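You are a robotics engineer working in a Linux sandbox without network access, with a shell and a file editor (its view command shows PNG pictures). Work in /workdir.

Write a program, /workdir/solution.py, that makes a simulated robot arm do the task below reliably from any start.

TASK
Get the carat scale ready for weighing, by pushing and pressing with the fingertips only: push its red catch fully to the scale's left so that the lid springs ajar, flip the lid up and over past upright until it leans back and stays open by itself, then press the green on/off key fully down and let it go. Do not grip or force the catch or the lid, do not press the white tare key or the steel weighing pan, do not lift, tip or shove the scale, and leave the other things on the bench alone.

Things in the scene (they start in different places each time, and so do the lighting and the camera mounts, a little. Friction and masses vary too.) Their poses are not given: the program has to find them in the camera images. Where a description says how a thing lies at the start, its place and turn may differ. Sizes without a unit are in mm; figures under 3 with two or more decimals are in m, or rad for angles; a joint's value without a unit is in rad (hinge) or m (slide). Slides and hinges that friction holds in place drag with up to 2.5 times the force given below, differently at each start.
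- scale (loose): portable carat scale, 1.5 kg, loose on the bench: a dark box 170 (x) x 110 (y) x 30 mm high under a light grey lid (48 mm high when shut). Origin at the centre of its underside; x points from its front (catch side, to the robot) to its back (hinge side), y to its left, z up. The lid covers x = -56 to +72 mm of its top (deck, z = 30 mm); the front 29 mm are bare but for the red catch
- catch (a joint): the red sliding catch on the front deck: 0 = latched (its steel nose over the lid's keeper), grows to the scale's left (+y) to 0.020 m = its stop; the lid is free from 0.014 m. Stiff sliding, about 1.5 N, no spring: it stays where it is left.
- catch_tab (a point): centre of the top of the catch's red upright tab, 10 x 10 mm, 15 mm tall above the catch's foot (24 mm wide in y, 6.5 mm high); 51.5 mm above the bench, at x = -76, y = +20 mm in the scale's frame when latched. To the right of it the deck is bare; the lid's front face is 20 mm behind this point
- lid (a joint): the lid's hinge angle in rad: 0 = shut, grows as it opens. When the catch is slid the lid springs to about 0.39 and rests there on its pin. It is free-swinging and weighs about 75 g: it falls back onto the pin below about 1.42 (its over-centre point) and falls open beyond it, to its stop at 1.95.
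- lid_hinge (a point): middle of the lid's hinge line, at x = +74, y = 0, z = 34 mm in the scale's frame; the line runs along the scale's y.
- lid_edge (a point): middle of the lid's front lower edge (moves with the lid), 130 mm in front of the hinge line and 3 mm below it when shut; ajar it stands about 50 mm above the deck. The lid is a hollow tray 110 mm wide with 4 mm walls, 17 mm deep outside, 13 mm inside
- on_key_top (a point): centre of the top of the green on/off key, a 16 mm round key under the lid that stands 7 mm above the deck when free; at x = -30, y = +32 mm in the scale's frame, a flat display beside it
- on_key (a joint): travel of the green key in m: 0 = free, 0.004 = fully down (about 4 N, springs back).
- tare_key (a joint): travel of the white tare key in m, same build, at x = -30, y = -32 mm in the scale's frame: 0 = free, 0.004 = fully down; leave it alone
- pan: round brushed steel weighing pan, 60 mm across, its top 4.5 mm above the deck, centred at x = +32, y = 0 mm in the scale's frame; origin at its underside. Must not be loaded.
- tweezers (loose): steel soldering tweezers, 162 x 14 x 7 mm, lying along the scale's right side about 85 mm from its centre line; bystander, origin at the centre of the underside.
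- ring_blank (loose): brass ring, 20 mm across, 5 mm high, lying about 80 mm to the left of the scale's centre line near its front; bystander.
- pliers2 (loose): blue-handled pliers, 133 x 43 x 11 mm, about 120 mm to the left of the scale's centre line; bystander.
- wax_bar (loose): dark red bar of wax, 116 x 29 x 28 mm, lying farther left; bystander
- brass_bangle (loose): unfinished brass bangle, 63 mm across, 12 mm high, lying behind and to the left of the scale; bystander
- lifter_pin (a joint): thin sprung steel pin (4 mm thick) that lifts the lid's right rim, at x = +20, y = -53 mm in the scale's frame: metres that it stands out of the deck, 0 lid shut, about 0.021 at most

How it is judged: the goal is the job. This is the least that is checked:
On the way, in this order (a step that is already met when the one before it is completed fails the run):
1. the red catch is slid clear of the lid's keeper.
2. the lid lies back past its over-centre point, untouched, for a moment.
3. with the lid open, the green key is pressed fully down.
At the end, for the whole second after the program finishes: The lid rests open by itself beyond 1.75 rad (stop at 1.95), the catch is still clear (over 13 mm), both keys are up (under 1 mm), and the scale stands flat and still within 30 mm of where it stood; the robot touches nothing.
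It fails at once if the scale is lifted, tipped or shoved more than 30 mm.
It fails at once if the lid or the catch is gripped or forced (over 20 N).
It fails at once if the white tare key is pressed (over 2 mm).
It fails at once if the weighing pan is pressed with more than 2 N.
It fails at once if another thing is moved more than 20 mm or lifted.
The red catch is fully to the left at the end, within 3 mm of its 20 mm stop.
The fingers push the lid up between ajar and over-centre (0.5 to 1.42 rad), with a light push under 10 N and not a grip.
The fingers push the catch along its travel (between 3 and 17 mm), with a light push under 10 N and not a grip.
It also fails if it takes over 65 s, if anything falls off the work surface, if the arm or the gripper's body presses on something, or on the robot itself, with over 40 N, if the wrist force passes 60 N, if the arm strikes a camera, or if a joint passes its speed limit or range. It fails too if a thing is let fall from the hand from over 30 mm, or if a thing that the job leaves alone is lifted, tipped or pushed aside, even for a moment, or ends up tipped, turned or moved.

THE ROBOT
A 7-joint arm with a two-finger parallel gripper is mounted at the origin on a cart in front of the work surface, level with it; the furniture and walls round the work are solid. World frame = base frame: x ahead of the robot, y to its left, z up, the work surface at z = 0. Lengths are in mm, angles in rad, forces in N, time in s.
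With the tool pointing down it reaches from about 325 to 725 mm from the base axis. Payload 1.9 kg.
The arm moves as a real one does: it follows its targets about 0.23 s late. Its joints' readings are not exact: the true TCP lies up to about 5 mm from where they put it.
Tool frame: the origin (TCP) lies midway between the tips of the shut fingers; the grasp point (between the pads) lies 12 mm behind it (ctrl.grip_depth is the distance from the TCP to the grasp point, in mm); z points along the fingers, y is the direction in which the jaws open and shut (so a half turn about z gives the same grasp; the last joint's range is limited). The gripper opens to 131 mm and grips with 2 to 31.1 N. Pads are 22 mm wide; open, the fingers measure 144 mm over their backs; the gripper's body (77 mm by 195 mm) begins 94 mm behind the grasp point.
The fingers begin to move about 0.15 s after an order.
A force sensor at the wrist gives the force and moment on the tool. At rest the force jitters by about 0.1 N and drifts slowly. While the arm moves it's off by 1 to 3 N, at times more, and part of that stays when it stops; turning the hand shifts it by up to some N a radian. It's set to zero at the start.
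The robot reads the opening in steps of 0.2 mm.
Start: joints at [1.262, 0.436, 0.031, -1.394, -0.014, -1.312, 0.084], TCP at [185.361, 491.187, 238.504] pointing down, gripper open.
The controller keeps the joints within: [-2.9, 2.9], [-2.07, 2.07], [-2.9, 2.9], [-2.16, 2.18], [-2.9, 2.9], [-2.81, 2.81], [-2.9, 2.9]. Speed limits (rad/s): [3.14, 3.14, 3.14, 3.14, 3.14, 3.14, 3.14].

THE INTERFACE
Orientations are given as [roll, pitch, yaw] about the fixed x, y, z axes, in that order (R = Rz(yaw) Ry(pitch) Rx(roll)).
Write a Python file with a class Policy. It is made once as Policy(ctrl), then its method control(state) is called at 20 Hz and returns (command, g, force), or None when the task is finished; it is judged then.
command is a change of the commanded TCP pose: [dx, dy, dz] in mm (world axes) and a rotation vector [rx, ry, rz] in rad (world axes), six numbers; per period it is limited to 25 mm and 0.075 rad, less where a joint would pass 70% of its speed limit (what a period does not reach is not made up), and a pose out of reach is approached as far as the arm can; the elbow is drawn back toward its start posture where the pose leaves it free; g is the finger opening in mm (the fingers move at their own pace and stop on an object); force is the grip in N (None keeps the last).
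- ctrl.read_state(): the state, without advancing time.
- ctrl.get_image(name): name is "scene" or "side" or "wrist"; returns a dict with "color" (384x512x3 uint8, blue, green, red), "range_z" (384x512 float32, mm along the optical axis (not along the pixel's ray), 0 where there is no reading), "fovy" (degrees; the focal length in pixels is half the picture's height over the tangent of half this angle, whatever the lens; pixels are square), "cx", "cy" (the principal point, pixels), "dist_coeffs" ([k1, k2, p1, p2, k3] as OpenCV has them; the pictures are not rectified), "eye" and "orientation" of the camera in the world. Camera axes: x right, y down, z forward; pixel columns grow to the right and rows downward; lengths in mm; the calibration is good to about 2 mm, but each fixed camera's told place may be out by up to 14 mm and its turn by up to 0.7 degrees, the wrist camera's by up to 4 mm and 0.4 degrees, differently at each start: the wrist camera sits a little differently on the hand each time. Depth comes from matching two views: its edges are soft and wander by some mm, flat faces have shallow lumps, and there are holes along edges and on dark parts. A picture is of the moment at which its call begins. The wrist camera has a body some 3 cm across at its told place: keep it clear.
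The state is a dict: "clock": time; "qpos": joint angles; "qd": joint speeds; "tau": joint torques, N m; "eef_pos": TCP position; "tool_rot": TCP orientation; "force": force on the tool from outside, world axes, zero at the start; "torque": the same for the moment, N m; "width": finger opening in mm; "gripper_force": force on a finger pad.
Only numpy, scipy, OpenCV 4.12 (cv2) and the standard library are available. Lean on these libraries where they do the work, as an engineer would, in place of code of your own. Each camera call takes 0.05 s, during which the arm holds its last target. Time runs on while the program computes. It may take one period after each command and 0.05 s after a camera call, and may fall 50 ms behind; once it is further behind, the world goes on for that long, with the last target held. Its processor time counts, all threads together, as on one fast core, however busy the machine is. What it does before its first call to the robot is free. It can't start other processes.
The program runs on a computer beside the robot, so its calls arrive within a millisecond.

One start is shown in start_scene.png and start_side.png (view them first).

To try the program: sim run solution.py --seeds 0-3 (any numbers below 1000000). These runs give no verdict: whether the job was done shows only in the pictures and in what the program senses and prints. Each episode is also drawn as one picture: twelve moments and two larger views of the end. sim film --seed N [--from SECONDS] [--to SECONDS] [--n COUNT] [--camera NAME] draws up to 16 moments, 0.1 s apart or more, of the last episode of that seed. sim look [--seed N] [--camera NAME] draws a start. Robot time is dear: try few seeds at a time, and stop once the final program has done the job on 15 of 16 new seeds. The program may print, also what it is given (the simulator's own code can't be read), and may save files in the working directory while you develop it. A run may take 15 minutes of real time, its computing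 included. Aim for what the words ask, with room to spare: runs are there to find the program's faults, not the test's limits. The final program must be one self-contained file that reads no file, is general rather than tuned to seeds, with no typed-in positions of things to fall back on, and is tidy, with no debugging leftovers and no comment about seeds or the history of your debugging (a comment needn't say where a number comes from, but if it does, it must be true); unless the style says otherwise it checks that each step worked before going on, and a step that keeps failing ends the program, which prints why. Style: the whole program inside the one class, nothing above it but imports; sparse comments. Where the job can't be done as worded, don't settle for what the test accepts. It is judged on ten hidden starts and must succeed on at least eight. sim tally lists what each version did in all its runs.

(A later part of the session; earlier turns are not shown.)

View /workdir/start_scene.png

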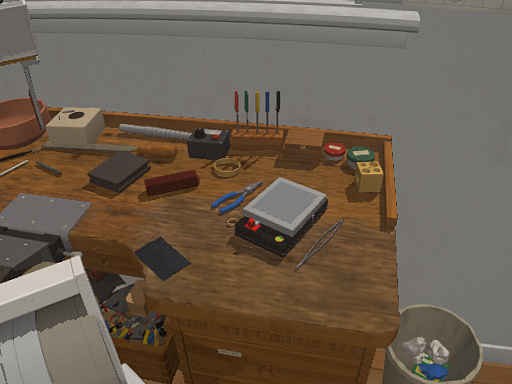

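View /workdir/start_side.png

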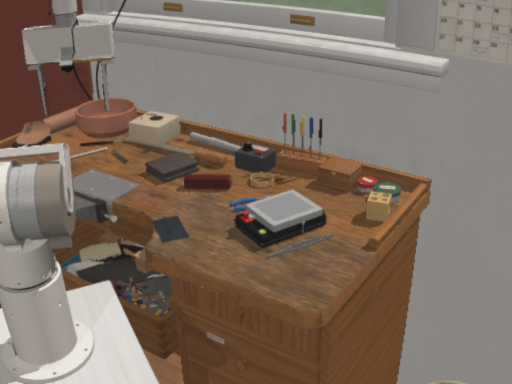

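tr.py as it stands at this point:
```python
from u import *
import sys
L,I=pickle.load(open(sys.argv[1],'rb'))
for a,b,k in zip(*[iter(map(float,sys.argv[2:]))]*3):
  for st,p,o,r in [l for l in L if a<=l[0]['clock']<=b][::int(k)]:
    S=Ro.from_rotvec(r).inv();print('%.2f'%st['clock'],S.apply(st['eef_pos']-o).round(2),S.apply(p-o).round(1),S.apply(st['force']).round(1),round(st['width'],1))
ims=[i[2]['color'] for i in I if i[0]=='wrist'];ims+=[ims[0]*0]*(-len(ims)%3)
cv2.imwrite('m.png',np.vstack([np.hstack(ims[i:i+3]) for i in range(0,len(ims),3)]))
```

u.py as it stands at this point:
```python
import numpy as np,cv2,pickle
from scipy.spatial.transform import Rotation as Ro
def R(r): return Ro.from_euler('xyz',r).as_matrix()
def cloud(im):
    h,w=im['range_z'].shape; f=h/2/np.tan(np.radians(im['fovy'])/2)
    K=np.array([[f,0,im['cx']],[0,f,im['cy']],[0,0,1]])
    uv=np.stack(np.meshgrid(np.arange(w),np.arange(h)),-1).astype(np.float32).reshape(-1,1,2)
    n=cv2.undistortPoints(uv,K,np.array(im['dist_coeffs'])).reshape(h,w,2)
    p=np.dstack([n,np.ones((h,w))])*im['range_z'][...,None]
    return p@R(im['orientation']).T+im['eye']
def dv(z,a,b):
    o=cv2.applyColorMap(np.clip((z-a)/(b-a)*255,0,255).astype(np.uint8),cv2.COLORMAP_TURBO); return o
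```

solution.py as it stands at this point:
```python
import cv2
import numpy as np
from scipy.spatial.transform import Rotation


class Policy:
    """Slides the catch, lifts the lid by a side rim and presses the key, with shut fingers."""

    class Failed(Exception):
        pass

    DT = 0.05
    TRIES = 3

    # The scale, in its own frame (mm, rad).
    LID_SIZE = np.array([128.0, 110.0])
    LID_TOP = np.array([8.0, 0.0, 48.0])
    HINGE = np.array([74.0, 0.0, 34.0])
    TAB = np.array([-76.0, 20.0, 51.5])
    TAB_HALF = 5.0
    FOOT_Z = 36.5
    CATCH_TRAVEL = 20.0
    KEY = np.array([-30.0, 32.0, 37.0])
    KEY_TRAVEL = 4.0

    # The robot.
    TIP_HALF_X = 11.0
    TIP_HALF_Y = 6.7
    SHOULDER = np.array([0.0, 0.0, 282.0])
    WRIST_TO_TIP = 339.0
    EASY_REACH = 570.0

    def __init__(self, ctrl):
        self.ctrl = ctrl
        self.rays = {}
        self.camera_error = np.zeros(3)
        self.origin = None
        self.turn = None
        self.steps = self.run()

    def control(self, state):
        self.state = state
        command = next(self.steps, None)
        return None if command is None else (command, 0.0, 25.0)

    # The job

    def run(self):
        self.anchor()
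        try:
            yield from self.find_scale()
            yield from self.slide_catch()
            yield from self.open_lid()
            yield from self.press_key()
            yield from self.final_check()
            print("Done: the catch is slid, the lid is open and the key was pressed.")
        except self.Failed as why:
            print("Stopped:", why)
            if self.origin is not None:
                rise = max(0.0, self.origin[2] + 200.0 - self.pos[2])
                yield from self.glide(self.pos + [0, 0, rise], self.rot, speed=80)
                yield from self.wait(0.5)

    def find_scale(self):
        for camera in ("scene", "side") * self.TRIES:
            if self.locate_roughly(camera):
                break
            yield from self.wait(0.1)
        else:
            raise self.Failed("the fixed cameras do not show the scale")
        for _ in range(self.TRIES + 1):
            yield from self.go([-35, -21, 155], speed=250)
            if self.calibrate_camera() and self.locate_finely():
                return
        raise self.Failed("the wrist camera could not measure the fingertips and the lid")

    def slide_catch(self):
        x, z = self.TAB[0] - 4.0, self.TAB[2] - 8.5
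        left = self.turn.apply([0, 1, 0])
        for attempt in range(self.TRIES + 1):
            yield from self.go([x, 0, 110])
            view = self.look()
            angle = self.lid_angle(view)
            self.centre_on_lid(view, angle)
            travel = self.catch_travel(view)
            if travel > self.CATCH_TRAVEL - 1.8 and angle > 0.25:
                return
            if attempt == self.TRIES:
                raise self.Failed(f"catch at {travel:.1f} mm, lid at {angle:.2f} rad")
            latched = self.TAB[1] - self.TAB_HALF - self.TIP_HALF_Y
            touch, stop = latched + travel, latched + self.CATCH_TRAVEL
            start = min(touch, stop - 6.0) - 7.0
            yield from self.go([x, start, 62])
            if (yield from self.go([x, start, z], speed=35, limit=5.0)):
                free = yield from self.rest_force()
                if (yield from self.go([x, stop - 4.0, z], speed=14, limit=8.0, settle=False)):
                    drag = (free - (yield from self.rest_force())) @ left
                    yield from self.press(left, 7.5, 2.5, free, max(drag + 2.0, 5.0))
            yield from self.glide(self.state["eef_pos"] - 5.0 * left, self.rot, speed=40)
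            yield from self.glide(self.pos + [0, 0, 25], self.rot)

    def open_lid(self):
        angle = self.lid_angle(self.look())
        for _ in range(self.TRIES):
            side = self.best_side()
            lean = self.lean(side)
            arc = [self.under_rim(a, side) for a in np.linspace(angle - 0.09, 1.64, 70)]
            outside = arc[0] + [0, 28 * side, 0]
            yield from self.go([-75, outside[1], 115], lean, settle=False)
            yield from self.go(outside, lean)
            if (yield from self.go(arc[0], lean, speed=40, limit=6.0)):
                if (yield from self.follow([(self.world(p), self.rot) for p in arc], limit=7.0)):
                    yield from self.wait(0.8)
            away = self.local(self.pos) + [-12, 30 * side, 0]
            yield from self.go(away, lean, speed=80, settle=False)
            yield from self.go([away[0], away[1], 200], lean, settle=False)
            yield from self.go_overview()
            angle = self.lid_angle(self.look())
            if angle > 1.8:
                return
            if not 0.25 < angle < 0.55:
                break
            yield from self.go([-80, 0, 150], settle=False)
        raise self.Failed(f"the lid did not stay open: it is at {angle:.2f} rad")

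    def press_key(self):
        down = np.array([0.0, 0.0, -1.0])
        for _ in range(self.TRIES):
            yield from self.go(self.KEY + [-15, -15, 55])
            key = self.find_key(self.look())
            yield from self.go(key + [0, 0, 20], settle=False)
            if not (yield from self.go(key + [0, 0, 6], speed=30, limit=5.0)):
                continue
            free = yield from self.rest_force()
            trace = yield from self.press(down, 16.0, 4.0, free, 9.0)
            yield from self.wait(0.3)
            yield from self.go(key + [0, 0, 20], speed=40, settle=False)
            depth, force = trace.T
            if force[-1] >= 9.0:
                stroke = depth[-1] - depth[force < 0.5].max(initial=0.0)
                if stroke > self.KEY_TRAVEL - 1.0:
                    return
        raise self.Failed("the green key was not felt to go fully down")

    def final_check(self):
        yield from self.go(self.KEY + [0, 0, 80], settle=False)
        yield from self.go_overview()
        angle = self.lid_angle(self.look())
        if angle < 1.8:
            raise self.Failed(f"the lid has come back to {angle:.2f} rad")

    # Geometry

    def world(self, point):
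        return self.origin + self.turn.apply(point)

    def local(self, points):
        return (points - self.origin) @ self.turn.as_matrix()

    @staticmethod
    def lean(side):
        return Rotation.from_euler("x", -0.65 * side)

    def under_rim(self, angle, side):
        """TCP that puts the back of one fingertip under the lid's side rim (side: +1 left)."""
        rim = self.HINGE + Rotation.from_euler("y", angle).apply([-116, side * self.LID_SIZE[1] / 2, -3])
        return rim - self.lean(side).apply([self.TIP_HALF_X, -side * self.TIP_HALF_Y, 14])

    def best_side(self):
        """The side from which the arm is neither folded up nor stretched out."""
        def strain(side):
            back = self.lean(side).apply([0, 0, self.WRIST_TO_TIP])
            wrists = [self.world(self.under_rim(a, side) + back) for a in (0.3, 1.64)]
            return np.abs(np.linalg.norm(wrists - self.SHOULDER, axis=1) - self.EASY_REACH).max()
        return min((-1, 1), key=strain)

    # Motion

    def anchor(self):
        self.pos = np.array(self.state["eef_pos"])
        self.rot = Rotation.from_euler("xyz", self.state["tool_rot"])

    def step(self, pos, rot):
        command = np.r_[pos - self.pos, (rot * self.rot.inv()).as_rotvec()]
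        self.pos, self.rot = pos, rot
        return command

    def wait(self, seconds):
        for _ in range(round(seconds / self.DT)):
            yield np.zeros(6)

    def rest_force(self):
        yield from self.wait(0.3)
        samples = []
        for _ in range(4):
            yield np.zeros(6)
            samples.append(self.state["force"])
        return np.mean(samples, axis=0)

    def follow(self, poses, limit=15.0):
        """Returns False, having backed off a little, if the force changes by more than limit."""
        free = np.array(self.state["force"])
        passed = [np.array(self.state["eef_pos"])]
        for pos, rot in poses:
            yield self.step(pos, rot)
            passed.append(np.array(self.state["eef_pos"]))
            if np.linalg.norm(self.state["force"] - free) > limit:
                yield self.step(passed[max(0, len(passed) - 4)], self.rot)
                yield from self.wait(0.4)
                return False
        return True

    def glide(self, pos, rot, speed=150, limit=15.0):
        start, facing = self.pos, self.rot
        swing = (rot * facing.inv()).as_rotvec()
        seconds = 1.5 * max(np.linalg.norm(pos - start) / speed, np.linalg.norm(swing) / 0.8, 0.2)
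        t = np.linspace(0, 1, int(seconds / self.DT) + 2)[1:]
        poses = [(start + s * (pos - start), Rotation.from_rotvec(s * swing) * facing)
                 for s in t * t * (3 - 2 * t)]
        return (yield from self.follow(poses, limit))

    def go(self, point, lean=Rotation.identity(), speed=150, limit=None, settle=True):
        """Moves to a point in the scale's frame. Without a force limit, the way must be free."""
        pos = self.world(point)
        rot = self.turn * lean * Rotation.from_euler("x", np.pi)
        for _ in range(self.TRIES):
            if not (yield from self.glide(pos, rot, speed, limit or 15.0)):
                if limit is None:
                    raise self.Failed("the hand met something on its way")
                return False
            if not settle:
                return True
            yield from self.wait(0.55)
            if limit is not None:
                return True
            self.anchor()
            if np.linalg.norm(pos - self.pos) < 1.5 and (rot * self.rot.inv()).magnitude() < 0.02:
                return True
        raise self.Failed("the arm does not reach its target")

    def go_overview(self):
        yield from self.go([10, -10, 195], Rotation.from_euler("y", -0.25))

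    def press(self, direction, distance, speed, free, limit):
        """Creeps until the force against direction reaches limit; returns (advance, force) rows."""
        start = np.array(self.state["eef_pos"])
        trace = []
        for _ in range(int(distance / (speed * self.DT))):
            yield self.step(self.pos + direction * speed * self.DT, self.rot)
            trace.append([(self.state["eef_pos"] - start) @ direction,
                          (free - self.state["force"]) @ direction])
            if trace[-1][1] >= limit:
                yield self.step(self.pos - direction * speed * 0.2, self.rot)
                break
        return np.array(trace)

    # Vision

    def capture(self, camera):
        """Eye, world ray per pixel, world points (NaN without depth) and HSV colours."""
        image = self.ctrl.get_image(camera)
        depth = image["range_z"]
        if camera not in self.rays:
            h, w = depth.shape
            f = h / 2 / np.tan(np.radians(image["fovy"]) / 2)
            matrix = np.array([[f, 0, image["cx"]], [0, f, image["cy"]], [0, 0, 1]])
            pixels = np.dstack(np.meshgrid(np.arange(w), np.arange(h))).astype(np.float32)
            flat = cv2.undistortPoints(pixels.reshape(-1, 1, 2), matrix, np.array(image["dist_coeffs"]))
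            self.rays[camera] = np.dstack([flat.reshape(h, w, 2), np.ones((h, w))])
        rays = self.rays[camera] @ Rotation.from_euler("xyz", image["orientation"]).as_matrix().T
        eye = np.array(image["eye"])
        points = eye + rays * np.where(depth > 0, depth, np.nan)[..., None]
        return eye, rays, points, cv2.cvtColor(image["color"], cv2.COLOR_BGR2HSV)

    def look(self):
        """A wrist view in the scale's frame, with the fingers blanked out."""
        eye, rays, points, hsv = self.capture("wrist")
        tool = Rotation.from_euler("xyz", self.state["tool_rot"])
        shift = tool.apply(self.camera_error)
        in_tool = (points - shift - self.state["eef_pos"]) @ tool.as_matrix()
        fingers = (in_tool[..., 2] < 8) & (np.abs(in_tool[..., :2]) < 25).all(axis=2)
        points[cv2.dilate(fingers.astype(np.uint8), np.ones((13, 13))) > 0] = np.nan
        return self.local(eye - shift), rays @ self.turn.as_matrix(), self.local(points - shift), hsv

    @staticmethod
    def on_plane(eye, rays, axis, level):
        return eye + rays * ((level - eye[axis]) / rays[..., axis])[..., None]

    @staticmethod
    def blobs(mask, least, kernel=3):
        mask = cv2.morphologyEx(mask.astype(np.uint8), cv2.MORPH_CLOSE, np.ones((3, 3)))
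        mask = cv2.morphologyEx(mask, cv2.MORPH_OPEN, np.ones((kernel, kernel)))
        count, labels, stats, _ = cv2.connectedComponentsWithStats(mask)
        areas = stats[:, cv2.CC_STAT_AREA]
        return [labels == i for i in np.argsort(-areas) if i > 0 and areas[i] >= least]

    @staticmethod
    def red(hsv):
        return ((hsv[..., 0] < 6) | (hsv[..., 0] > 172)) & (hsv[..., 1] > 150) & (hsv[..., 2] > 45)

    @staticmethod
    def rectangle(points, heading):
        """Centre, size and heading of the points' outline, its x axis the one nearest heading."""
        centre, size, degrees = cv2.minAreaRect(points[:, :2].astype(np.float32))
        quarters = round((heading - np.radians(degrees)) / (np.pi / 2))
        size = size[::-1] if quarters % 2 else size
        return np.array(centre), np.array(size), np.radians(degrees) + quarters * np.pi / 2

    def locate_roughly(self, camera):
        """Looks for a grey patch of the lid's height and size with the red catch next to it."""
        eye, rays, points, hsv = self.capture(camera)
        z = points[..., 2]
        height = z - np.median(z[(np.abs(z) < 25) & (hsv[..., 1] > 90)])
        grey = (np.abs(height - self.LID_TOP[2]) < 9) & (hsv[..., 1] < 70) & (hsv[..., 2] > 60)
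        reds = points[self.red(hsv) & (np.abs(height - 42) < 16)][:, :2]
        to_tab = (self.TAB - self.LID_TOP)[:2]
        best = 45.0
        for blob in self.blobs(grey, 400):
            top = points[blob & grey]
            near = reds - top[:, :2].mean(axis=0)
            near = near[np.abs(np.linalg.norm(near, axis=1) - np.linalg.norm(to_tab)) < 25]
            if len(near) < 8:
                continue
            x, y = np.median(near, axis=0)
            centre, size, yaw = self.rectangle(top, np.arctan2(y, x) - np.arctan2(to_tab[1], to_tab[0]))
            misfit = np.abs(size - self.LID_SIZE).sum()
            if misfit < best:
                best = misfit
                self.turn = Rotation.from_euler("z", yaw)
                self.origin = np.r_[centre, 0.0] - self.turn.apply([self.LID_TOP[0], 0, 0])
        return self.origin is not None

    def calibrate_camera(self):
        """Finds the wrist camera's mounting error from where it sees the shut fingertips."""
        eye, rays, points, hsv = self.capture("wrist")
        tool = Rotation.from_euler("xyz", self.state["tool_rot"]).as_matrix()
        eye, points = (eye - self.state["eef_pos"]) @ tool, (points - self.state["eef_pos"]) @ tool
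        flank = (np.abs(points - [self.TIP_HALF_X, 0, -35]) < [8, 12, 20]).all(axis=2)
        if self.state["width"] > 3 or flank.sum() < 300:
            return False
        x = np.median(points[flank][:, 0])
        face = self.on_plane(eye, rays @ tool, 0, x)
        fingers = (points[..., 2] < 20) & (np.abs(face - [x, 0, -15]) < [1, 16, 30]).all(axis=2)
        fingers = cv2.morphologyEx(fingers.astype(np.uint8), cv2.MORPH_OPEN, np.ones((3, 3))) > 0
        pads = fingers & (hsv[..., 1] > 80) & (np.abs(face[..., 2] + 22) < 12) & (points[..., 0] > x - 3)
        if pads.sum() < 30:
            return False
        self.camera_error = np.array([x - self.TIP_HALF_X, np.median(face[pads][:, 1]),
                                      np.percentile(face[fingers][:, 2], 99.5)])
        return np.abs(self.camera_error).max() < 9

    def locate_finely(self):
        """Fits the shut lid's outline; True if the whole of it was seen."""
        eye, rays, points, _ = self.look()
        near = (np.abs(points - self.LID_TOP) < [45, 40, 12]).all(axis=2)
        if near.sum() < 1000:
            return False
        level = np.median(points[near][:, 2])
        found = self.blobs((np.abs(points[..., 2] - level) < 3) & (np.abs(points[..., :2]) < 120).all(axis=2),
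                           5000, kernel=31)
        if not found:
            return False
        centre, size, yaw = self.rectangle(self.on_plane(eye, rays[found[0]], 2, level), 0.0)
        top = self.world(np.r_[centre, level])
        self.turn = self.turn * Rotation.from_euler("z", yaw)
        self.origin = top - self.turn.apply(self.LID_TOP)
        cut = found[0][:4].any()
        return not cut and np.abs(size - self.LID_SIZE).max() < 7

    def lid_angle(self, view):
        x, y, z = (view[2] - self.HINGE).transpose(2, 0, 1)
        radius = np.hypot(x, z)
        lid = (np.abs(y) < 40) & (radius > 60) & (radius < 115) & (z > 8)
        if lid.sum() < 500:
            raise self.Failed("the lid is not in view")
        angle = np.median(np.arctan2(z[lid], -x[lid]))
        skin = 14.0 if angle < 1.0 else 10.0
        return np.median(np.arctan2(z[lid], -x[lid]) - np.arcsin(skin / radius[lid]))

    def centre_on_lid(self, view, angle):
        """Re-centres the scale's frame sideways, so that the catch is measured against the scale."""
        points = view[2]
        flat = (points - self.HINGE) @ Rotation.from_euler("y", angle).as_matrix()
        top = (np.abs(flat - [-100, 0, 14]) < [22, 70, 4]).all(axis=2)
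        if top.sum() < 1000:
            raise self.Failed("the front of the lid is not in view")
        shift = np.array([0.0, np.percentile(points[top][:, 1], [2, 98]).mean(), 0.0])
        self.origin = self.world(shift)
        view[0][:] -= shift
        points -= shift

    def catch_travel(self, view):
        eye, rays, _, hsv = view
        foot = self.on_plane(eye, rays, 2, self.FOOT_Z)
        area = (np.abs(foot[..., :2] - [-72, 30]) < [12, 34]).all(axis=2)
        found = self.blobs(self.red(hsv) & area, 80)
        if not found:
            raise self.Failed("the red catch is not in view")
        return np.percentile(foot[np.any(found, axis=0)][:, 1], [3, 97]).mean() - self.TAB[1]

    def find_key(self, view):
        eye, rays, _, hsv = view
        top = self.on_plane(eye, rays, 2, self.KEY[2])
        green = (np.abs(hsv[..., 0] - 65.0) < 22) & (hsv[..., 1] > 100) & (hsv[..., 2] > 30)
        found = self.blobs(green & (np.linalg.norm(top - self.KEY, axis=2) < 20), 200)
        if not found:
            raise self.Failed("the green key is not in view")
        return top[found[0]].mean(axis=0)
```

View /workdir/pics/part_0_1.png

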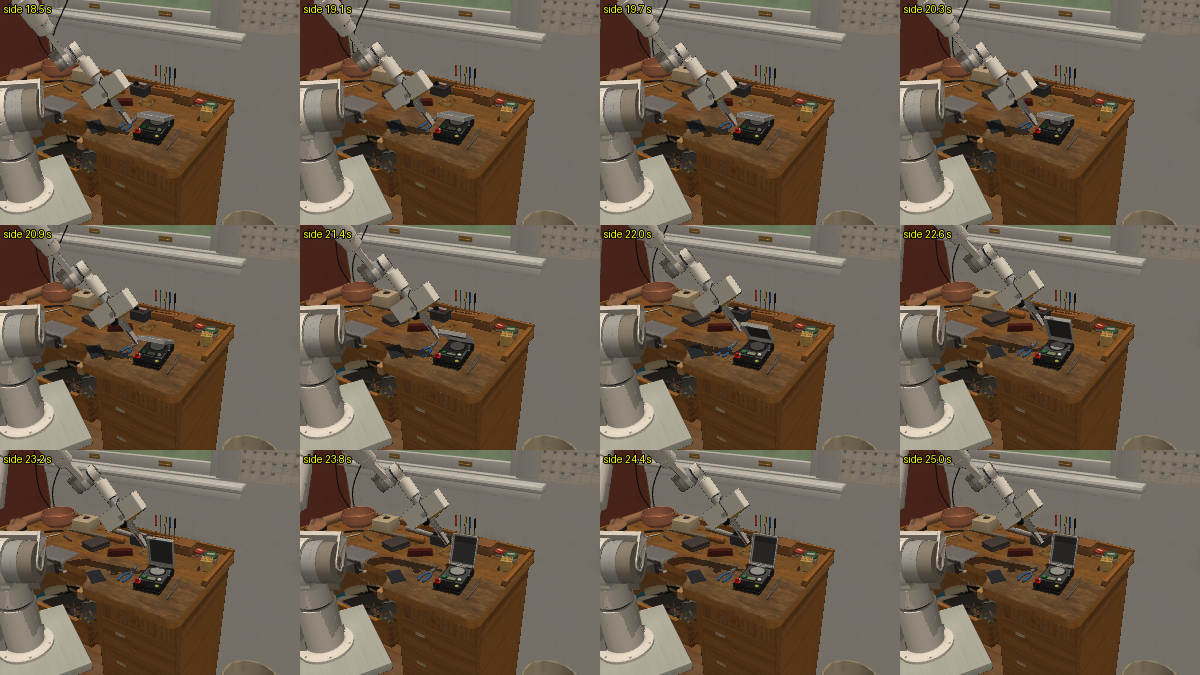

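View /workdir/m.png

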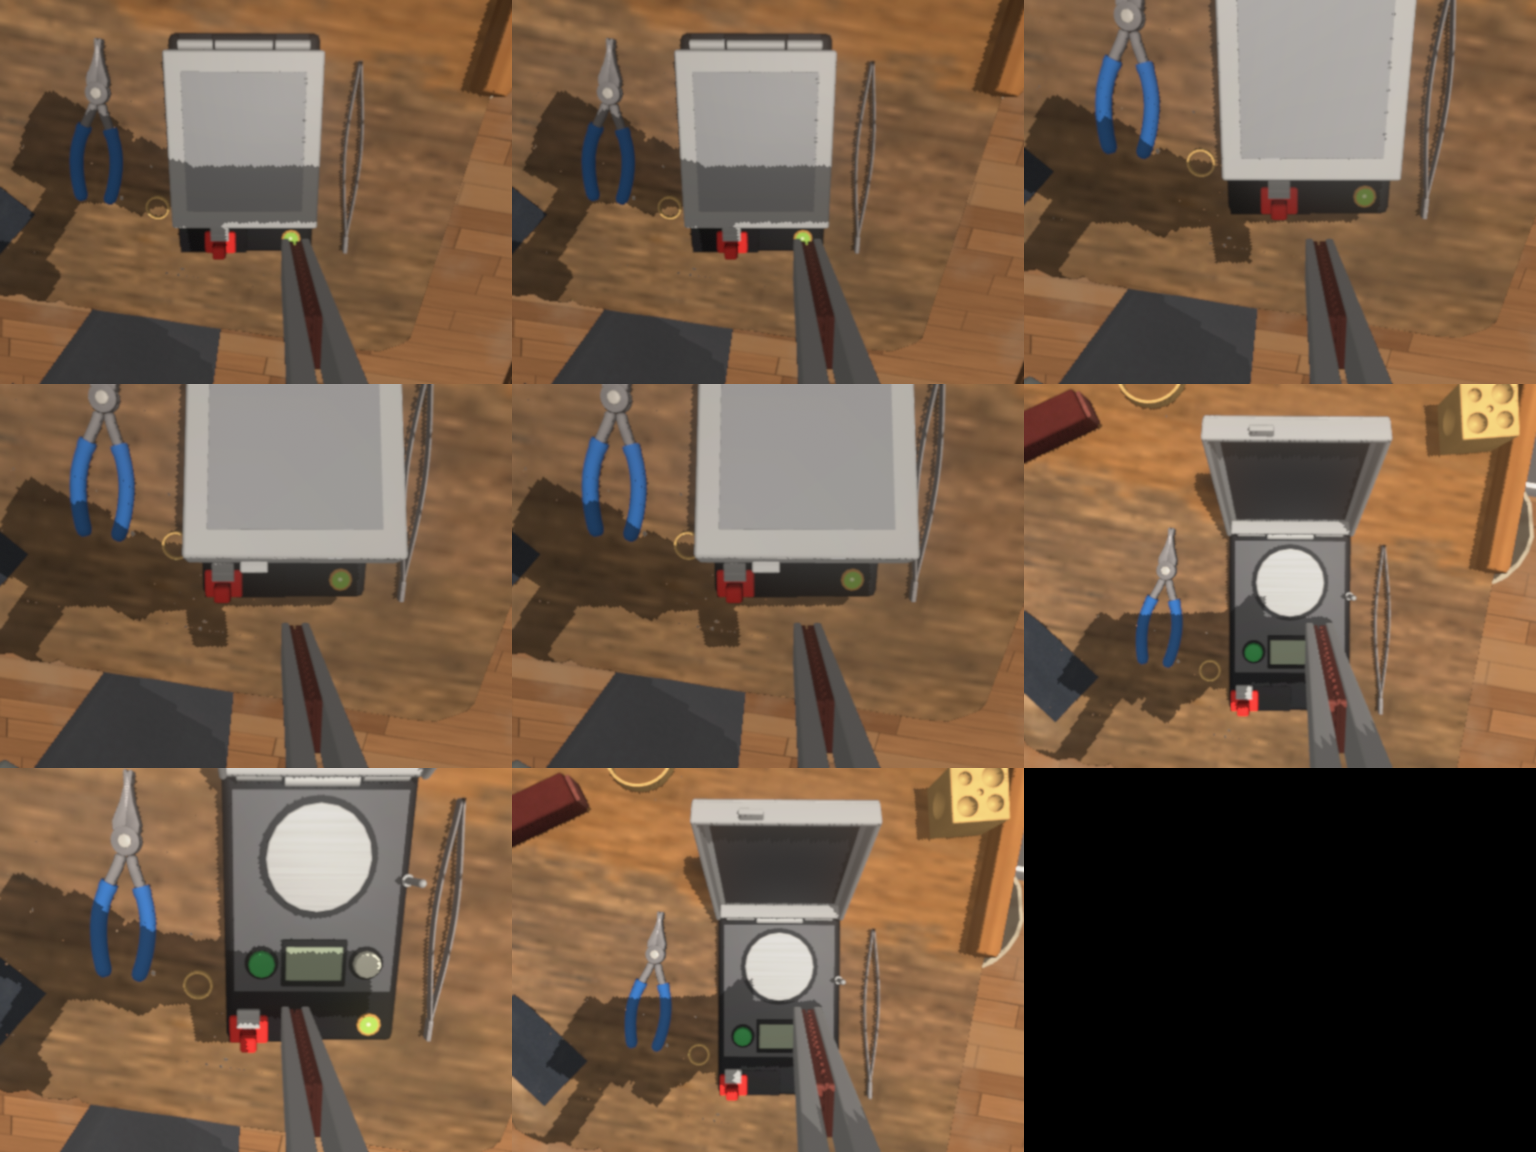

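```bash
cd /workdir; python3 - <<'E'
s=open('solution.py').read()
s=s.replace("""        left = self.turn.apply([0, 1, 0])
""","""        left = self.turn.apply([0, 1, 0])
        drag = 1.5
""")
s=s.replace("""                    drag = (free - (yield from self.rest_force())) @ left
                    yield from self.press(left, 7.5, 2.5, free, max(drag + 2.0, 5.0))
""","""                    drag = max(drag, (free - (yield from self.rest_force())) @ left)
                    # The scale itself slides at about 5 N, so the stop is only just felt.
                    yield from self.press(left, 7.0 + attempt, 2.0, free, drag + 0.8 * (attempt + 1))
""")
s=s.replace("""                                      np.percentile(face[fingers][:, 2], 99.5)])""","""                                      np.percentile(face[fingers][:, 2], 99.5) + self.TIP_UNSEEN])""")
s=s.replace("""    TIP_HALF_Y = 6.7
""","""    TIP_HALF_Y = 7.2
    TIP_UNSEEN = 2.5  # length of fingertip that the depth picture misses
""")
s=s.replace("free, 9.0)","free, self.KEY_FORCE)").replace("force[-1] >= 9.0","force[-1] >= self.KEY_FORCE")
s=s.replace("""    KEY_TRAVEL = 4.0
""","""    KEY_TRAVEL = 4.0
    KEY_FORCE = 7.5
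""")
s=s.replace("speed * 0.2, self.rot)","speed * 0.3, self.rot)")
open('solution.py','w').write(s)
d=open('dbg.txt').read()
d=d.replace("; return t\n","\n        if lim>7: print('   key contact z',round(s.local(s.state['eef_pos'])[2]+t[-1,0]-t[t[:,1]<.5,0].max(),1),'stroke',round(t[-1,0]-t[t[:,1]<.5,0].max(),1))\n        return t\n    def follow(s,poses,limit=15.):\n        k=len(s.L); r=yield from super().follow(poses,limit); f=np.array([l[0]['force'] for l in s.L[k:]]+[s.state['force']]); m=np.linalg.norm(f-f[0],axis=1).max()\n        if not r or (limit<15 and m>limit*.45) or m>9: print('   follow',round(s.state['clock'],1),r,'dF',m.round(1),'of',limit)\n        return r\n")
open('dbg.txt','w').write(d)
E
cat solution.py dbg.txt > dev.py; sim run dev.py --seeds 2; sim run dev.py --seeds 13-14; sim run dev.py --seeds 20
```

```text
seed 2: ran (40.4 s)
  peaks (forces smoothed over 0.04 s; joint_speed as a share of its limit): {'wrist_N': 9.41, 'joint_speed': 0.52}
  printed:
    0.0 locate_roughly 1.0 (array([521.9, 133.3,   0. ]), np.float64(-24.4))
    4.6 calibrate_camera 1.0 [-3.02 -0.27 -0.8 ]
    4.6 locate_finely 1.0 (array([ 5.289e+02,  1.185e+02, -2.000e-01]), np.float64(-23.1))
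    5.8 lid_angle 0.002 
    5.8 centre_on_lid  (array([ 5.290e+02,  1.187e+02, -2.000e-01]), np.float64(-23.1))
    5.8 catch_travel -0.367 
    15.0 press lim 3.8 end [4.7 3.8] [-80.1  28.6  42.5]
    16.8 lid_angle 0.385 
    16.8 centre_on_lid  (array([ 5.291e+02,  1.191e+02, -2.000e-01]), np.float64(-23.1))
    16.8 catch_travel 19.006 
    16.8 lid_angle 0.385 
    16.8 best_side -1.0 
    28.6 lid_angle 1.936 
    30.4 find_key [-29.471  31.639  37.   ] 
    35.6 press lim 7.5 end [9.7 8. ] [-29.5  31.5  32.9]
       key contact z 37.2 stroke 4.3
       follow 36.9 True dF 9.5 of 15.0
    39.0 lid_angle 1.936 
    Done: the catch is slid, the lid is open and the key was pressed.
    qabsmax [1.26 0.7  0.31 2.06 0.98 1.31 0.86] min|q4|,|q6| [1.4  0.69]
    /workdir/d/r_529_119.pkl
seed 2 drawn, picture: /workdir/pics/film_6_2.png
1 run
seed 13: ran (40.4 s)
  peaks (forces smoothed over 0.04 s; joint_speed as a share of its limit): {'wrist_N': 9.14, 'joint_speed': 0.3}
  printed:
    0.0 locate_roughly 1.0 (array([576.3, 205.2,   0. ]), np.float64(8.3))
    4.4 calibrate_camera 1.0 [-0.26  1.25 -1.3 ]
    4.4 locate_finely 1.0 (array([5.788e+02, 2.016e+02, 5.000e-01]), np.float64(7.3))
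    5.7 lid_angle 0.003 
    5.7 centre_on_lid  (array([5.787e+02, 2.025e+02, 5.000e-01]), np.float64(7.3))
    5.7 catch_travel 0.084 
    14.8 press lim 2.6 end [5.  2.6] [-80.2  29.   42.5]
    16.6 lid_angle 0.388 
    16.6 centre_on_lid  (array([5.787e+02, 2.025e+02, 5.000e-01]), np.float64(7.3))
    16.6 catch_travel 20.074 
    16.6 lid_angle 0.388 
    16.6 best_side -1.0 
    28.4 lid_angle 1.937 
    30.2 find_key [-29.014  32.004  37.   ] 
    35.6 press lim 7.5 end [10.1  7.9] [-29.1  31.7  32.4]
       key contact z 36.7 stroke 4.4
       follow 36.9 True dF 9.9 of 15.0
    39.0 lid_angle 1.938 
    Done: the catch is slid, the lid is open and the key was pressed.
    qabsmax [1.26 0.89 0.42 1.6  0.53 1.46 0.48] min|q4|,|q6| [0.97 0.86]
    /workdir/d/r_578_202.pkl
seed 14: ran (40.2 s)
  peaks (forces smoothed over 0.04 s; joint_speed as a share of its limit): {'wrist_N': 9.83, 'joint_speed': 0.35}
  printed:
    0.0 locate_roughly 1.0 (array([493.8,  38.7,   0. ]), np.float64(31.7))
    5.0 calibrate_camera 1.0 [-2.    0.13 -0.8 ]
    5.0 locate_finely 1.0 (array([4.956e+02, 3.170e+01, 3.000e-01]), np.float64(31.3))
    6.3 lid_angle -0.001 
    6.3 centre_on_lid  (array([4.958e+02, 3.130e+01, 3.000e-01]), np.float64(31.3))
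    6.3 catch_travel -0.046 
    14.6 press lim 3.7 end [3.7 3.7] [-80.4  27.4  42.6]
    16.4 lid_angle 0.386 
    16.4 centre_on_lid  (array([4.958e+02, 3.150e+01, 3.000e-01]), np.float64(31.3))
    16.4 catch_travel 19.737 
    16.4 lid_angle 0.386 
    16.4 best_side -1.0 
    28.2 lid_angle 1.945 
    30.0 find_key [-29.136  31.633  37.   ] 
    35.4 press lim 7.5 end [10.6  8.7] [-28.6  31.6  32.2]
       key contact z 36.6 stroke 4.4
       follow 36.6 True dF 9.6 of 15.0
    38.9 lid_angle 1.946 
    Done: the catch is slid, the lid is open and the key was pressed.
    qabsmax [1.26 0.99 0.46 1.97 0.28 1.89 0.9 ] min|q4|,|q6| [0.73 0.67]
    /workdir/d/r_495_31.pkl
seed 13 drawn, picture: /workdir/pics/film_8_13.png
seed 14 drawn, picture: /workdir/pics/film_8_14.png
2 run
seed 20: ran (40.05 s)
  peaks (forces smoothed over 0.04 s; joint_speed as a share of its limit): {'wrist_N': 9.59, 'joint_speed': 0.37}
  printed:
    0.0 locate_roughly 1.0 (array([466.5, 127.9,   0. ]), np.float64(-16.3))
    4.3 calibrate_camera 1.0 [-0.17 -0.69 -1.51]
    4.3 locate_finely 1.0 (array([ 4.670e+02,  1.348e+02, -4.000e-01]), np.float64(-15.2))
    5.8 lid_angle 0.002 
    5.8 centre_on_lid  (array([ 4.667e+02,  1.339e+02, -4.000e-01]), np.float64(-15.2))
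    5.8 catch_travel -0.434 
       follow 11.3 True dF 3.7 of 8.0
    14.7 press lim 3.7 end [4.3 3.8] [-80.   28.2  42.6]
    16.4 lid_angle 0.392 
    16.4 centre_on_lid  (array([ 4.668e+02,  1.341e+02, -4.000e-01]), np.float64(-15.2))
    16.4 catch_travel 19.106 
    16.4 lid_angle 0.392 
    16.4 best_side 1.0 
    28.3 lid_angle 1.95 
    30.1 find_key [-28.821  31.807  37.   ] 
    35.2 press lim 7.5 end [9.7 8.3] [-28.9  31.8  33. ]
       key contact z 37.4 stroke 4.4
       follow 36.5 True dF 10.1 of 15.0
    38.7 lid_angle 1.95 
    Done: the catch is slid, the lid is open and the key was pressed.
    qabsmax [1.26 1.06 0.34 1.95 0.43 1.91 1.13] min|q4|,|q6| [0.72 0.68]
    /workdir/d/r_466_134.pkl
seed 20 drawn, picture: /workdir/pics/film_9_20.png
1 run
```

```bash
cd /workdir; python3 tr.py d/r_529_119.pkl 13.8 15.4 2; echo; python3 tr.py d/r_466_134.pkl 13.6 15.1 2;echo;  python3 tr.py d/r_578_202.pkl 13.8 15.2 2; python3 - <<'E'
from u import *
import glob,solution
rows=[]
for f in sorted(glob.glob('d/r_*.pkl')):
    L,I=pickle.load(open(f,'rb'))
    class C:
        def get_image(s,n): return I[s.k][2]
    c=C();p=solution.Policy(c)
    def at(k): c.k=k;p.state=I[k][1]
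    at(1);p.calibrate_camera();p.origin=L[-1][2];p.turn=Ro.from_rotvec(L[-1][3])
    at(6);v=p.look();x,y,z=(v[2]-p.HINGE).transpose(2,0,1);r=np.hypot(x,z);n=((abs(y)<40)&(r>60)&(r<115)&(z>8)).sum()
    at(4);v=p.look();foot=p.on_plane(v[0],v[1],2,36.5);m=p.red(v[3])&(np.abs(foot[..., :2] - [-72, 30]) < [12, 34]).all(axis=2)
    at(7);k=p.look();t=p.on_plane(k[0],k[1],2,37);g=k[3][np.linalg.norm(t-p.KEY,axis=2)<5]
    print(f,'lid pts',n,'red y',np.percentile(foot[m][:,1],[0,3,97,100]).round(1),np.percentile(v[3][m][:,1:],10,axis=0),'green',np.percentile(g,[5,95],axis=0).ravel())
    a=I[4][2]['color'].copy();b=a.copy();b[m]=255
    rows.append(np.vstack([cv2.resize(i[150:240,160:250],None,fx=3,fy=3,interpolation=0) for i in (a,b)]))
cv2.imwrite('m.png',np.hstack(rows))
E
```

View /workdir/m.png

View /workdir/pics/film_9_20.png

View /workdir/pics/film_8_13.png

```text
13.80 [-80.11  26.89  42.54] [-80.   27.7  43. ] [-1.9 -5.   0.5] 0.5
13.90 [-80.11  27.08  42.54] [-80.   27.9  43. ] [-1.8 -4.8  0.6] 0.5
14.00 [-80.1   27.26  42.54] [-80.   28.1  43. ] [-2.  -5.   0.5] 0.5
14.10 [-80.1   27.49  42.54] [-80.   28.3  43. ] [-1.8 -4.8  0.6] 0.5
14.20 [-80.1   27.74  42.54] [-80.   28.5  43. ] [-2.  -4.9  0.6] 0.5
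14.30 [-80.1   27.97  42.54] [-80.   28.7  43. ] [-1.9 -4.6  0.5] 0.5
14.40 [-80.1   28.19  42.54] [-80.   28.9  43. ] [-1.9 -4.8  0.4] 0.5
14.50 [-80.1   28.39  42.54] [-80.   29.1  43. ] [-1.9 -4.9  0.5] 0.5
14.60 [-80.1   28.58  42.54] [-80.   29.3  43. ] [-2.  -4.8  0.6] 0.5
14.70 [-80.1   28.58  42.54] [-80.   29.5  43. ] [-2.  -4.9  0.7] 0.5
14.80 [-80.1   28.59  42.54] [-80.   29.7  43. ] [-2.1 -5.2  0.7] 0.5
14.90 [-80.1   28.6   42.54] [-80.   29.9  43. ] [-2.1 -5.5  1. ] 0.5
15.00 [-80.1   28.61  42.53] [-80.  29.  43.] [-2.2 -5.9  1.2] 0.5
15.10 [-80.1   28.62  42.53] [-80.   27.1  42.8] [-2.3 -6.1  1.3] 0.5
15.20 [-80.1   28.62  42.52] [-80.1  24.7  42.6] [-2.3 -6.1  1.9] 0.5
15.30 [-80.07  28.59  42.46] [-80.1  23.6  42.5] [-2.6 -5.2  2.9] 0.5
15.40 [-80.07  28.55  42.43] [-80.1  23.6  47.5] [-2.2 -3.2  2. ] 0.5

13.60 [-80.06  26.64  42.59] [-80.   27.5  43. ] [ 7.9 -4.7 -0.4] 0.5
13.70 [-80.05  26.83  42.59] [-80.   27.7  43. ] [ 8.  -4.6 -0.4] 0.5
13.80 [-80.05  27.01  42.59] [-80.   27.9  43. ] [ 8.  -4.7 -0.3] 0.5
13.90 [-80.05  27.2   42.58] [-80.   28.1  43. ] [ 7.9 -4.8 -0.3] 0.5
14.00 [-80.05  27.39  42.58] [-80.   28.3  43. ] [ 7.8 -4.7 -0.2] 0.5
14.10 [-80.04  27.57  42.58] [-80.   28.5  43. ] [ 7.7 -4.7 -0.3] 0.5
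14.20 [-80.04  27.78  42.58] [-80.   28.7  43. ] [ 7.8 -4.9 -0.1] 0.5
14.30 [-80.04  28.05  42.58] [-80.   28.9  43. ] [ 7.5 -4.5 -0.1] 0.5
14.40 [-80.04  28.13  42.57] [-80.   29.1  43. ] [ 7.8 -4.7  0. ] 0.5
14.50 [-80.04  28.14  42.57] [-80.   29.3  43. ] [ 7.8 -5.   0.2] 0.5
14.60 [-80.04  28.15  42.57] [-80.   29.5  43. ] [ 7.8 -5.4  0.3] 0.5
14.70 [-80.05  28.16  42.57] [-80.   28.6  43. ] [ 7.7 -5.7  0.6] 0.5
14.80 [-80.05  28.17  42.56] [-80.   26.6  42.8] [ 7.9 -6.1  0.5] 0.5
14.90 [-80.05  28.17  42.55] [-80.   24.3  42.7] [ 7.7 -6.2  1.1] 0.5
15.00 [-80.01  28.14  42.49] [-80.   23.2  42.6] [ 7.4 -4.9  2.4] 0.5
15.10 [-79.99  28.08  42.44] [-80.   23.2  47.5] [ 7.2 -2.8  1.1] 0.5

13.80 [-80.24  27.54  42.42] [-80.   28.1  43. ] [3.7 0.4 1.4] 0.5
13.90 [-80.24  27.74  42.42] [-80.   28.3  43. ] [3.9 0.4 1.3] 0.5
14.00 [-80.24  27.94  42.42] [-80.   28.5  43. ] [3.8 0.4 1.3] 0.5
14.10 [-80.23  28.14  42.43] [-80.   28.7  43. ] [3.6 0.4 1.1] 0.5
14.20 [-80.23  28.34  42.43] [-80.   28.9  43. ] [3.8 0.5 0.9] 0.5
14.30 [-80.23  28.54  42.44] [-80.   29.1  43. ] [3.8 0.3 0.8] 0.5
14.40 [-80.23  28.74  42.44] [-80.   29.3  43. ] [3.9 0.4 0.9] 0.5
14.50 [-80.23  28.94  42.44] [-80.   29.5  43. ] [4.  0.6 0.7] 0.5
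14.60 [-80.23  28.96  42.44] [-80.   29.7  43. ] [4.1 0.3 0.4] 0.5
14.70 [-80.23  28.97  42.45] [-80.   29.9  43. ] [ 4.  -0.   0.3] 0.5
14.80 [-80.23  28.98  42.45] [-80.   29.4  43. ] [ 4.  -0.3  0.3] 0.5
14.90 [-80.22  28.99  42.46] [-80.   28.3  42.9] [ 4.  -0.5  0.4] 0.5
15.00 [-80.22  28.99  42.46] [-80.1  26.1  42.7] [ 4.1 -0.6  0.4] 0.5
15.10 [-80.21  28.97  42.44] [-80.2  24.3  42.5] [ 3.5 -0.3  1. ] 0.5
15.20 [-80.42  28.91  42.12] [-80.2  24.   43.8] [3.  1.1 0.6] 0.5
d/r_466_134.pkl lid pts 5413 red y [26.8 27.5 50.8 51.4] [166.5  97. ] green [ 67. 150. 174.  67. 153. 184.]
d/r_495_31.pkl lid pts 5140 red y [27.6 28.2 51.2 51.9] [161. 124.] green [ 63. 118. 110.  66. 125. 235.]
d/r_504_133.pkl lid pts 5425 red y [28.  28.7 52.2 52.9] [172.   83.4] green [ 64. 137. 104.  65. 142. 106.]
d/r_529_119.pkl lid pts 5073 red y [26.7 27.4 50.6 51.2] [182.   69.4] green [ 66. 138. 176.  67. 152. 199.]
d/r_578_202.pkl lid pts 5372 red y [27.8 28.5 51.7 52.2] [172.  92.] green [ 67. 148. 102.  67. 152. 106.]
```

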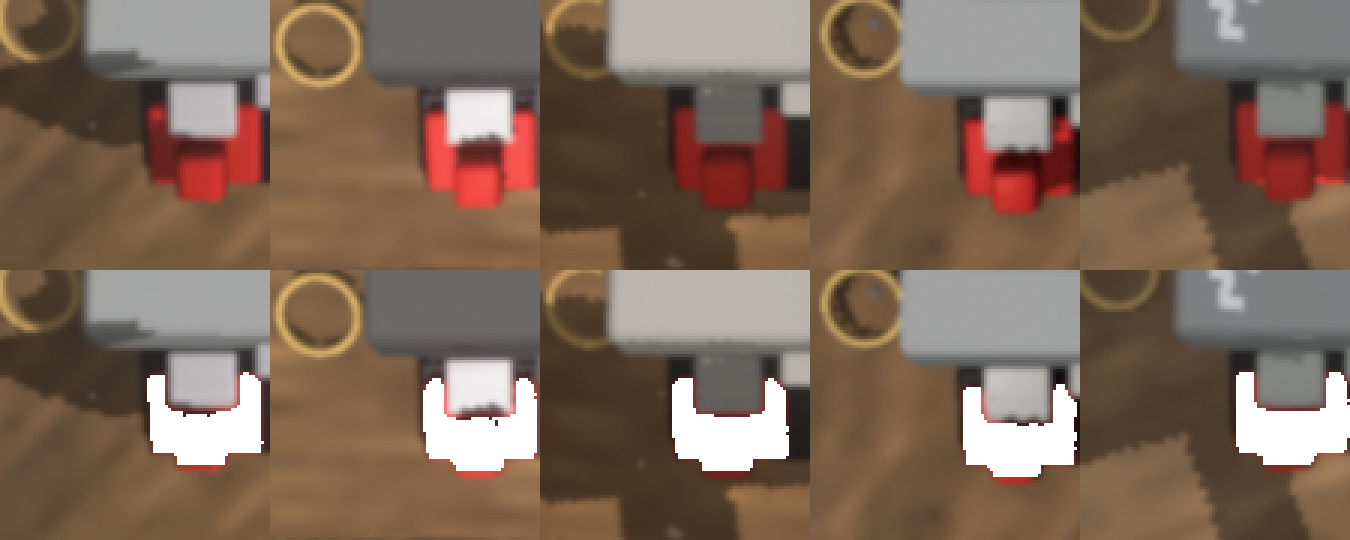

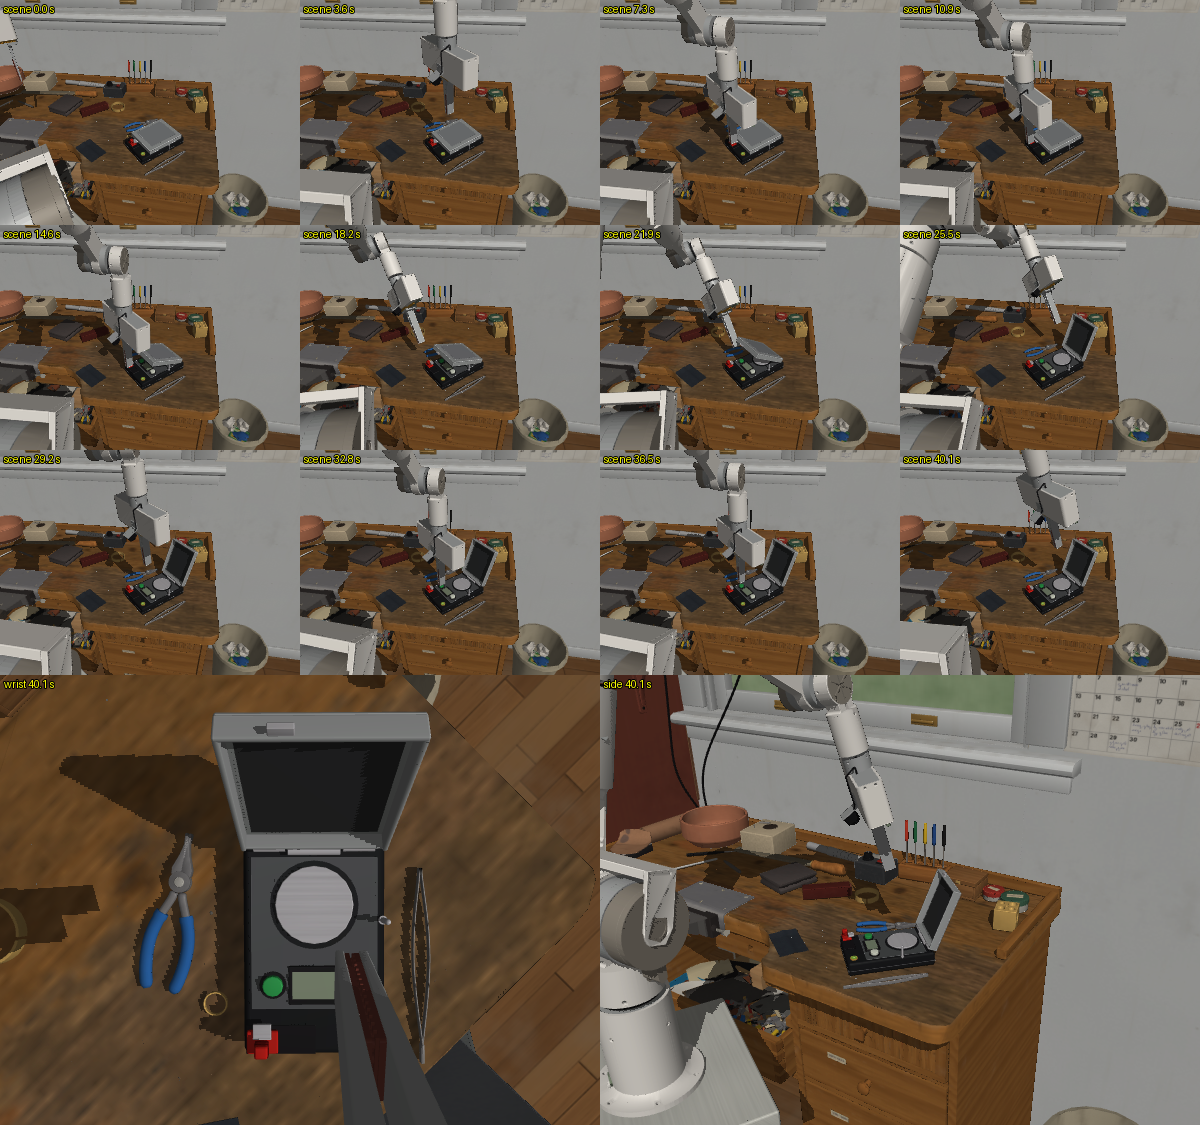

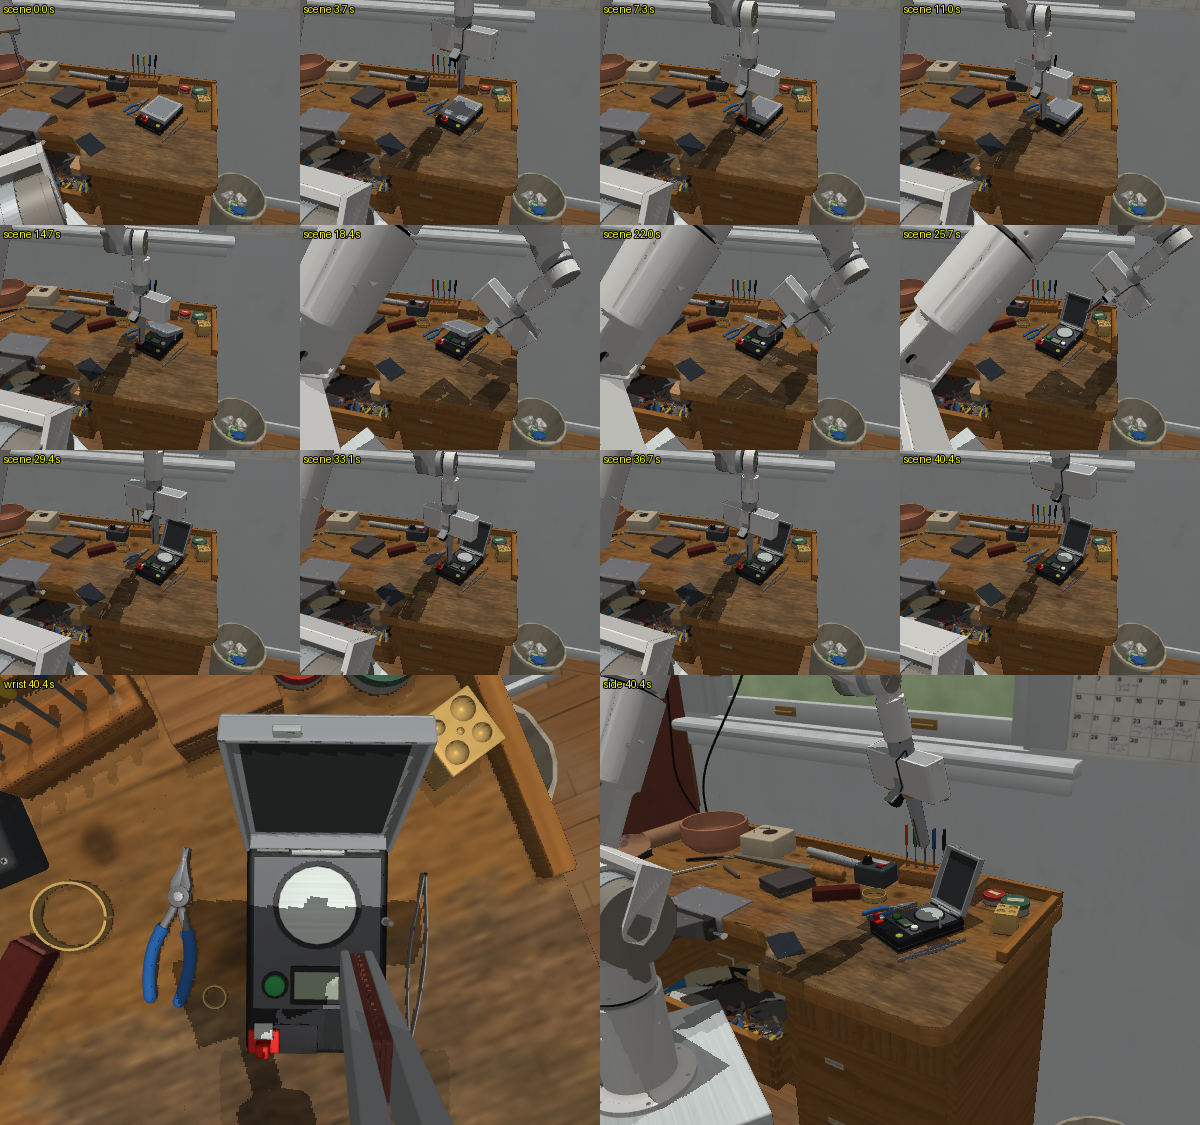

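```bash
cd /workdir; python3 - <<'E'
from u import *
import glob,solution
from scipy.spatial import cKDTree
V=np.array([[0,0,140.9],[0,41.5,140.9],[0,41.5,213.1],[0,-37.2,213.1],[0,-37.2,176.3],[0,-23.3,176.3],[0,-23.3,169.3],[0,0,169.3]])
for f in sorted(glob.glob('d/r_*.pkl')):
    L,I=pickle.load(open(f,'rb'));eye=I[0][2]['eye'];d=1e9
    for l in L[::5]:
        T=Ro.identity();x=V[0].copy()
        for i,a in enumerate('zyzyzyz'):
            T=T*Ro.from_euler(a,l[0]['qpos'][i]*[1,1,1,-1,1,-1,1][i]);x=x+T.apply(V[i+1]);d=min(d,np.linalg.norm(x-eye))
    print(f,'link axis to scene cam',round(d))
L,I=pickle.load(open('d/r_578_202.pkl','rb'));im=I[0][2];P=cloud(im)[im['range_z']>0]
P=P[(P[:,2]>15)&(P[:,0]>330)&(np.linalg.norm(P[:,:2]-[578,202],axis=1)>115)&(P[:,1]<650)]
tree=cKDTree(P)
box=np.array([[x,y,z] for x in np.linspace(-39,39,5) for y in np.linspace(-98,98,11) for z in(-106,-180)]+[[0,0,z] for z in range(-400,1,20)]+[[99,-22,-178],[-90,0,-110]])
p=solution.Policy(None);out=[]
for o,yaw in [((585,207),12),((570,215),20),((572,119),7),((560,86),-29),((575,100),-20),((539,218),30),((532,215),38),((475,233),21),((440,120),-22),((460,200),-10),((465,11),32),((590,170),-5),((542,220),0)]:
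    p.origin=np.r_[o,0.];p.turn=Ro.from_euler('z',yaw,degrees=True);s=p.best_side();r=p.turn*p.lean(s)*Ro.from_euler('x',np.pi)
    pts=[p.under_rim(a,s)+[0,e*s,0] for a,e in((.3,28),(.3,0),(.9,0),(1.64,0),(1.64,30))]
    d=[tree.query(p.world(q)+r.apply(box))[0].min() for q in pts]
    w=[np.linalg.norm(p.world(q)+r.apply([0,0,-339])-p.SHOULDER) for q in pts+[pts[-1]*[1,1,0]+[-12,0,200]]]
    print(o,yaw,s,'clear',np.round(d),'wrist',round(min(w)),round(max(w)))
E
```

```text
d/r_466_134.pkl link axis to scene cam 348
d/r_495_31.pkl link axis to scene cam 305
d/r_504_133.pkl link axis to scene cam 334
d/r_529_119.pkl link axis to scene cam 292
d/r_578_202.pkl link axis to scene cam 315
(585, 207) 12 -1 clear [ 69.  66. 106. 113. 101.] wrist 595 727
(570, 215) 20 -1 clear [ 57.  60. 105. 103. 108.] wrist 615 746
(572, 119) 7 -1 clear [124. 123. 131. 119. 110.] wrist 574 707
(560, 86) -29 -1 clear [179. 170. 158. 128. 140.] wrist 406 541
(575, 100) -20 -1 clear [156. 152. 142. 117. 122.] wrist 459 593
(539, 218) 30 1 clear [ 69.  84. 110. 107. 109.] wrist 557 691
(532, 215) 38 1 clear [ 99. 108. 123. 128. 125.] wrist 514 649
(475, 233) 21 -1 clear [121. 133. 145. 135. 137.] wrist 524 658
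(440, 120) -22 1 clear [ 98. 123. 155. 142. 137.] wrist 620 727
(460, 200) -10 1 clear [ 47.  61. 109. 113.  97.] wrist 651 761
(465, 11) 32 -1 clear [212. 203. 201. 155. 149.] wrist 608 720
(590, 170) -5 -1 clear [126. 114. 130. 108. 114.] wrist 527 660
(542, 220) 0 -1 clear [135. 133. 140. 133. 136.] wrist 496 630
```

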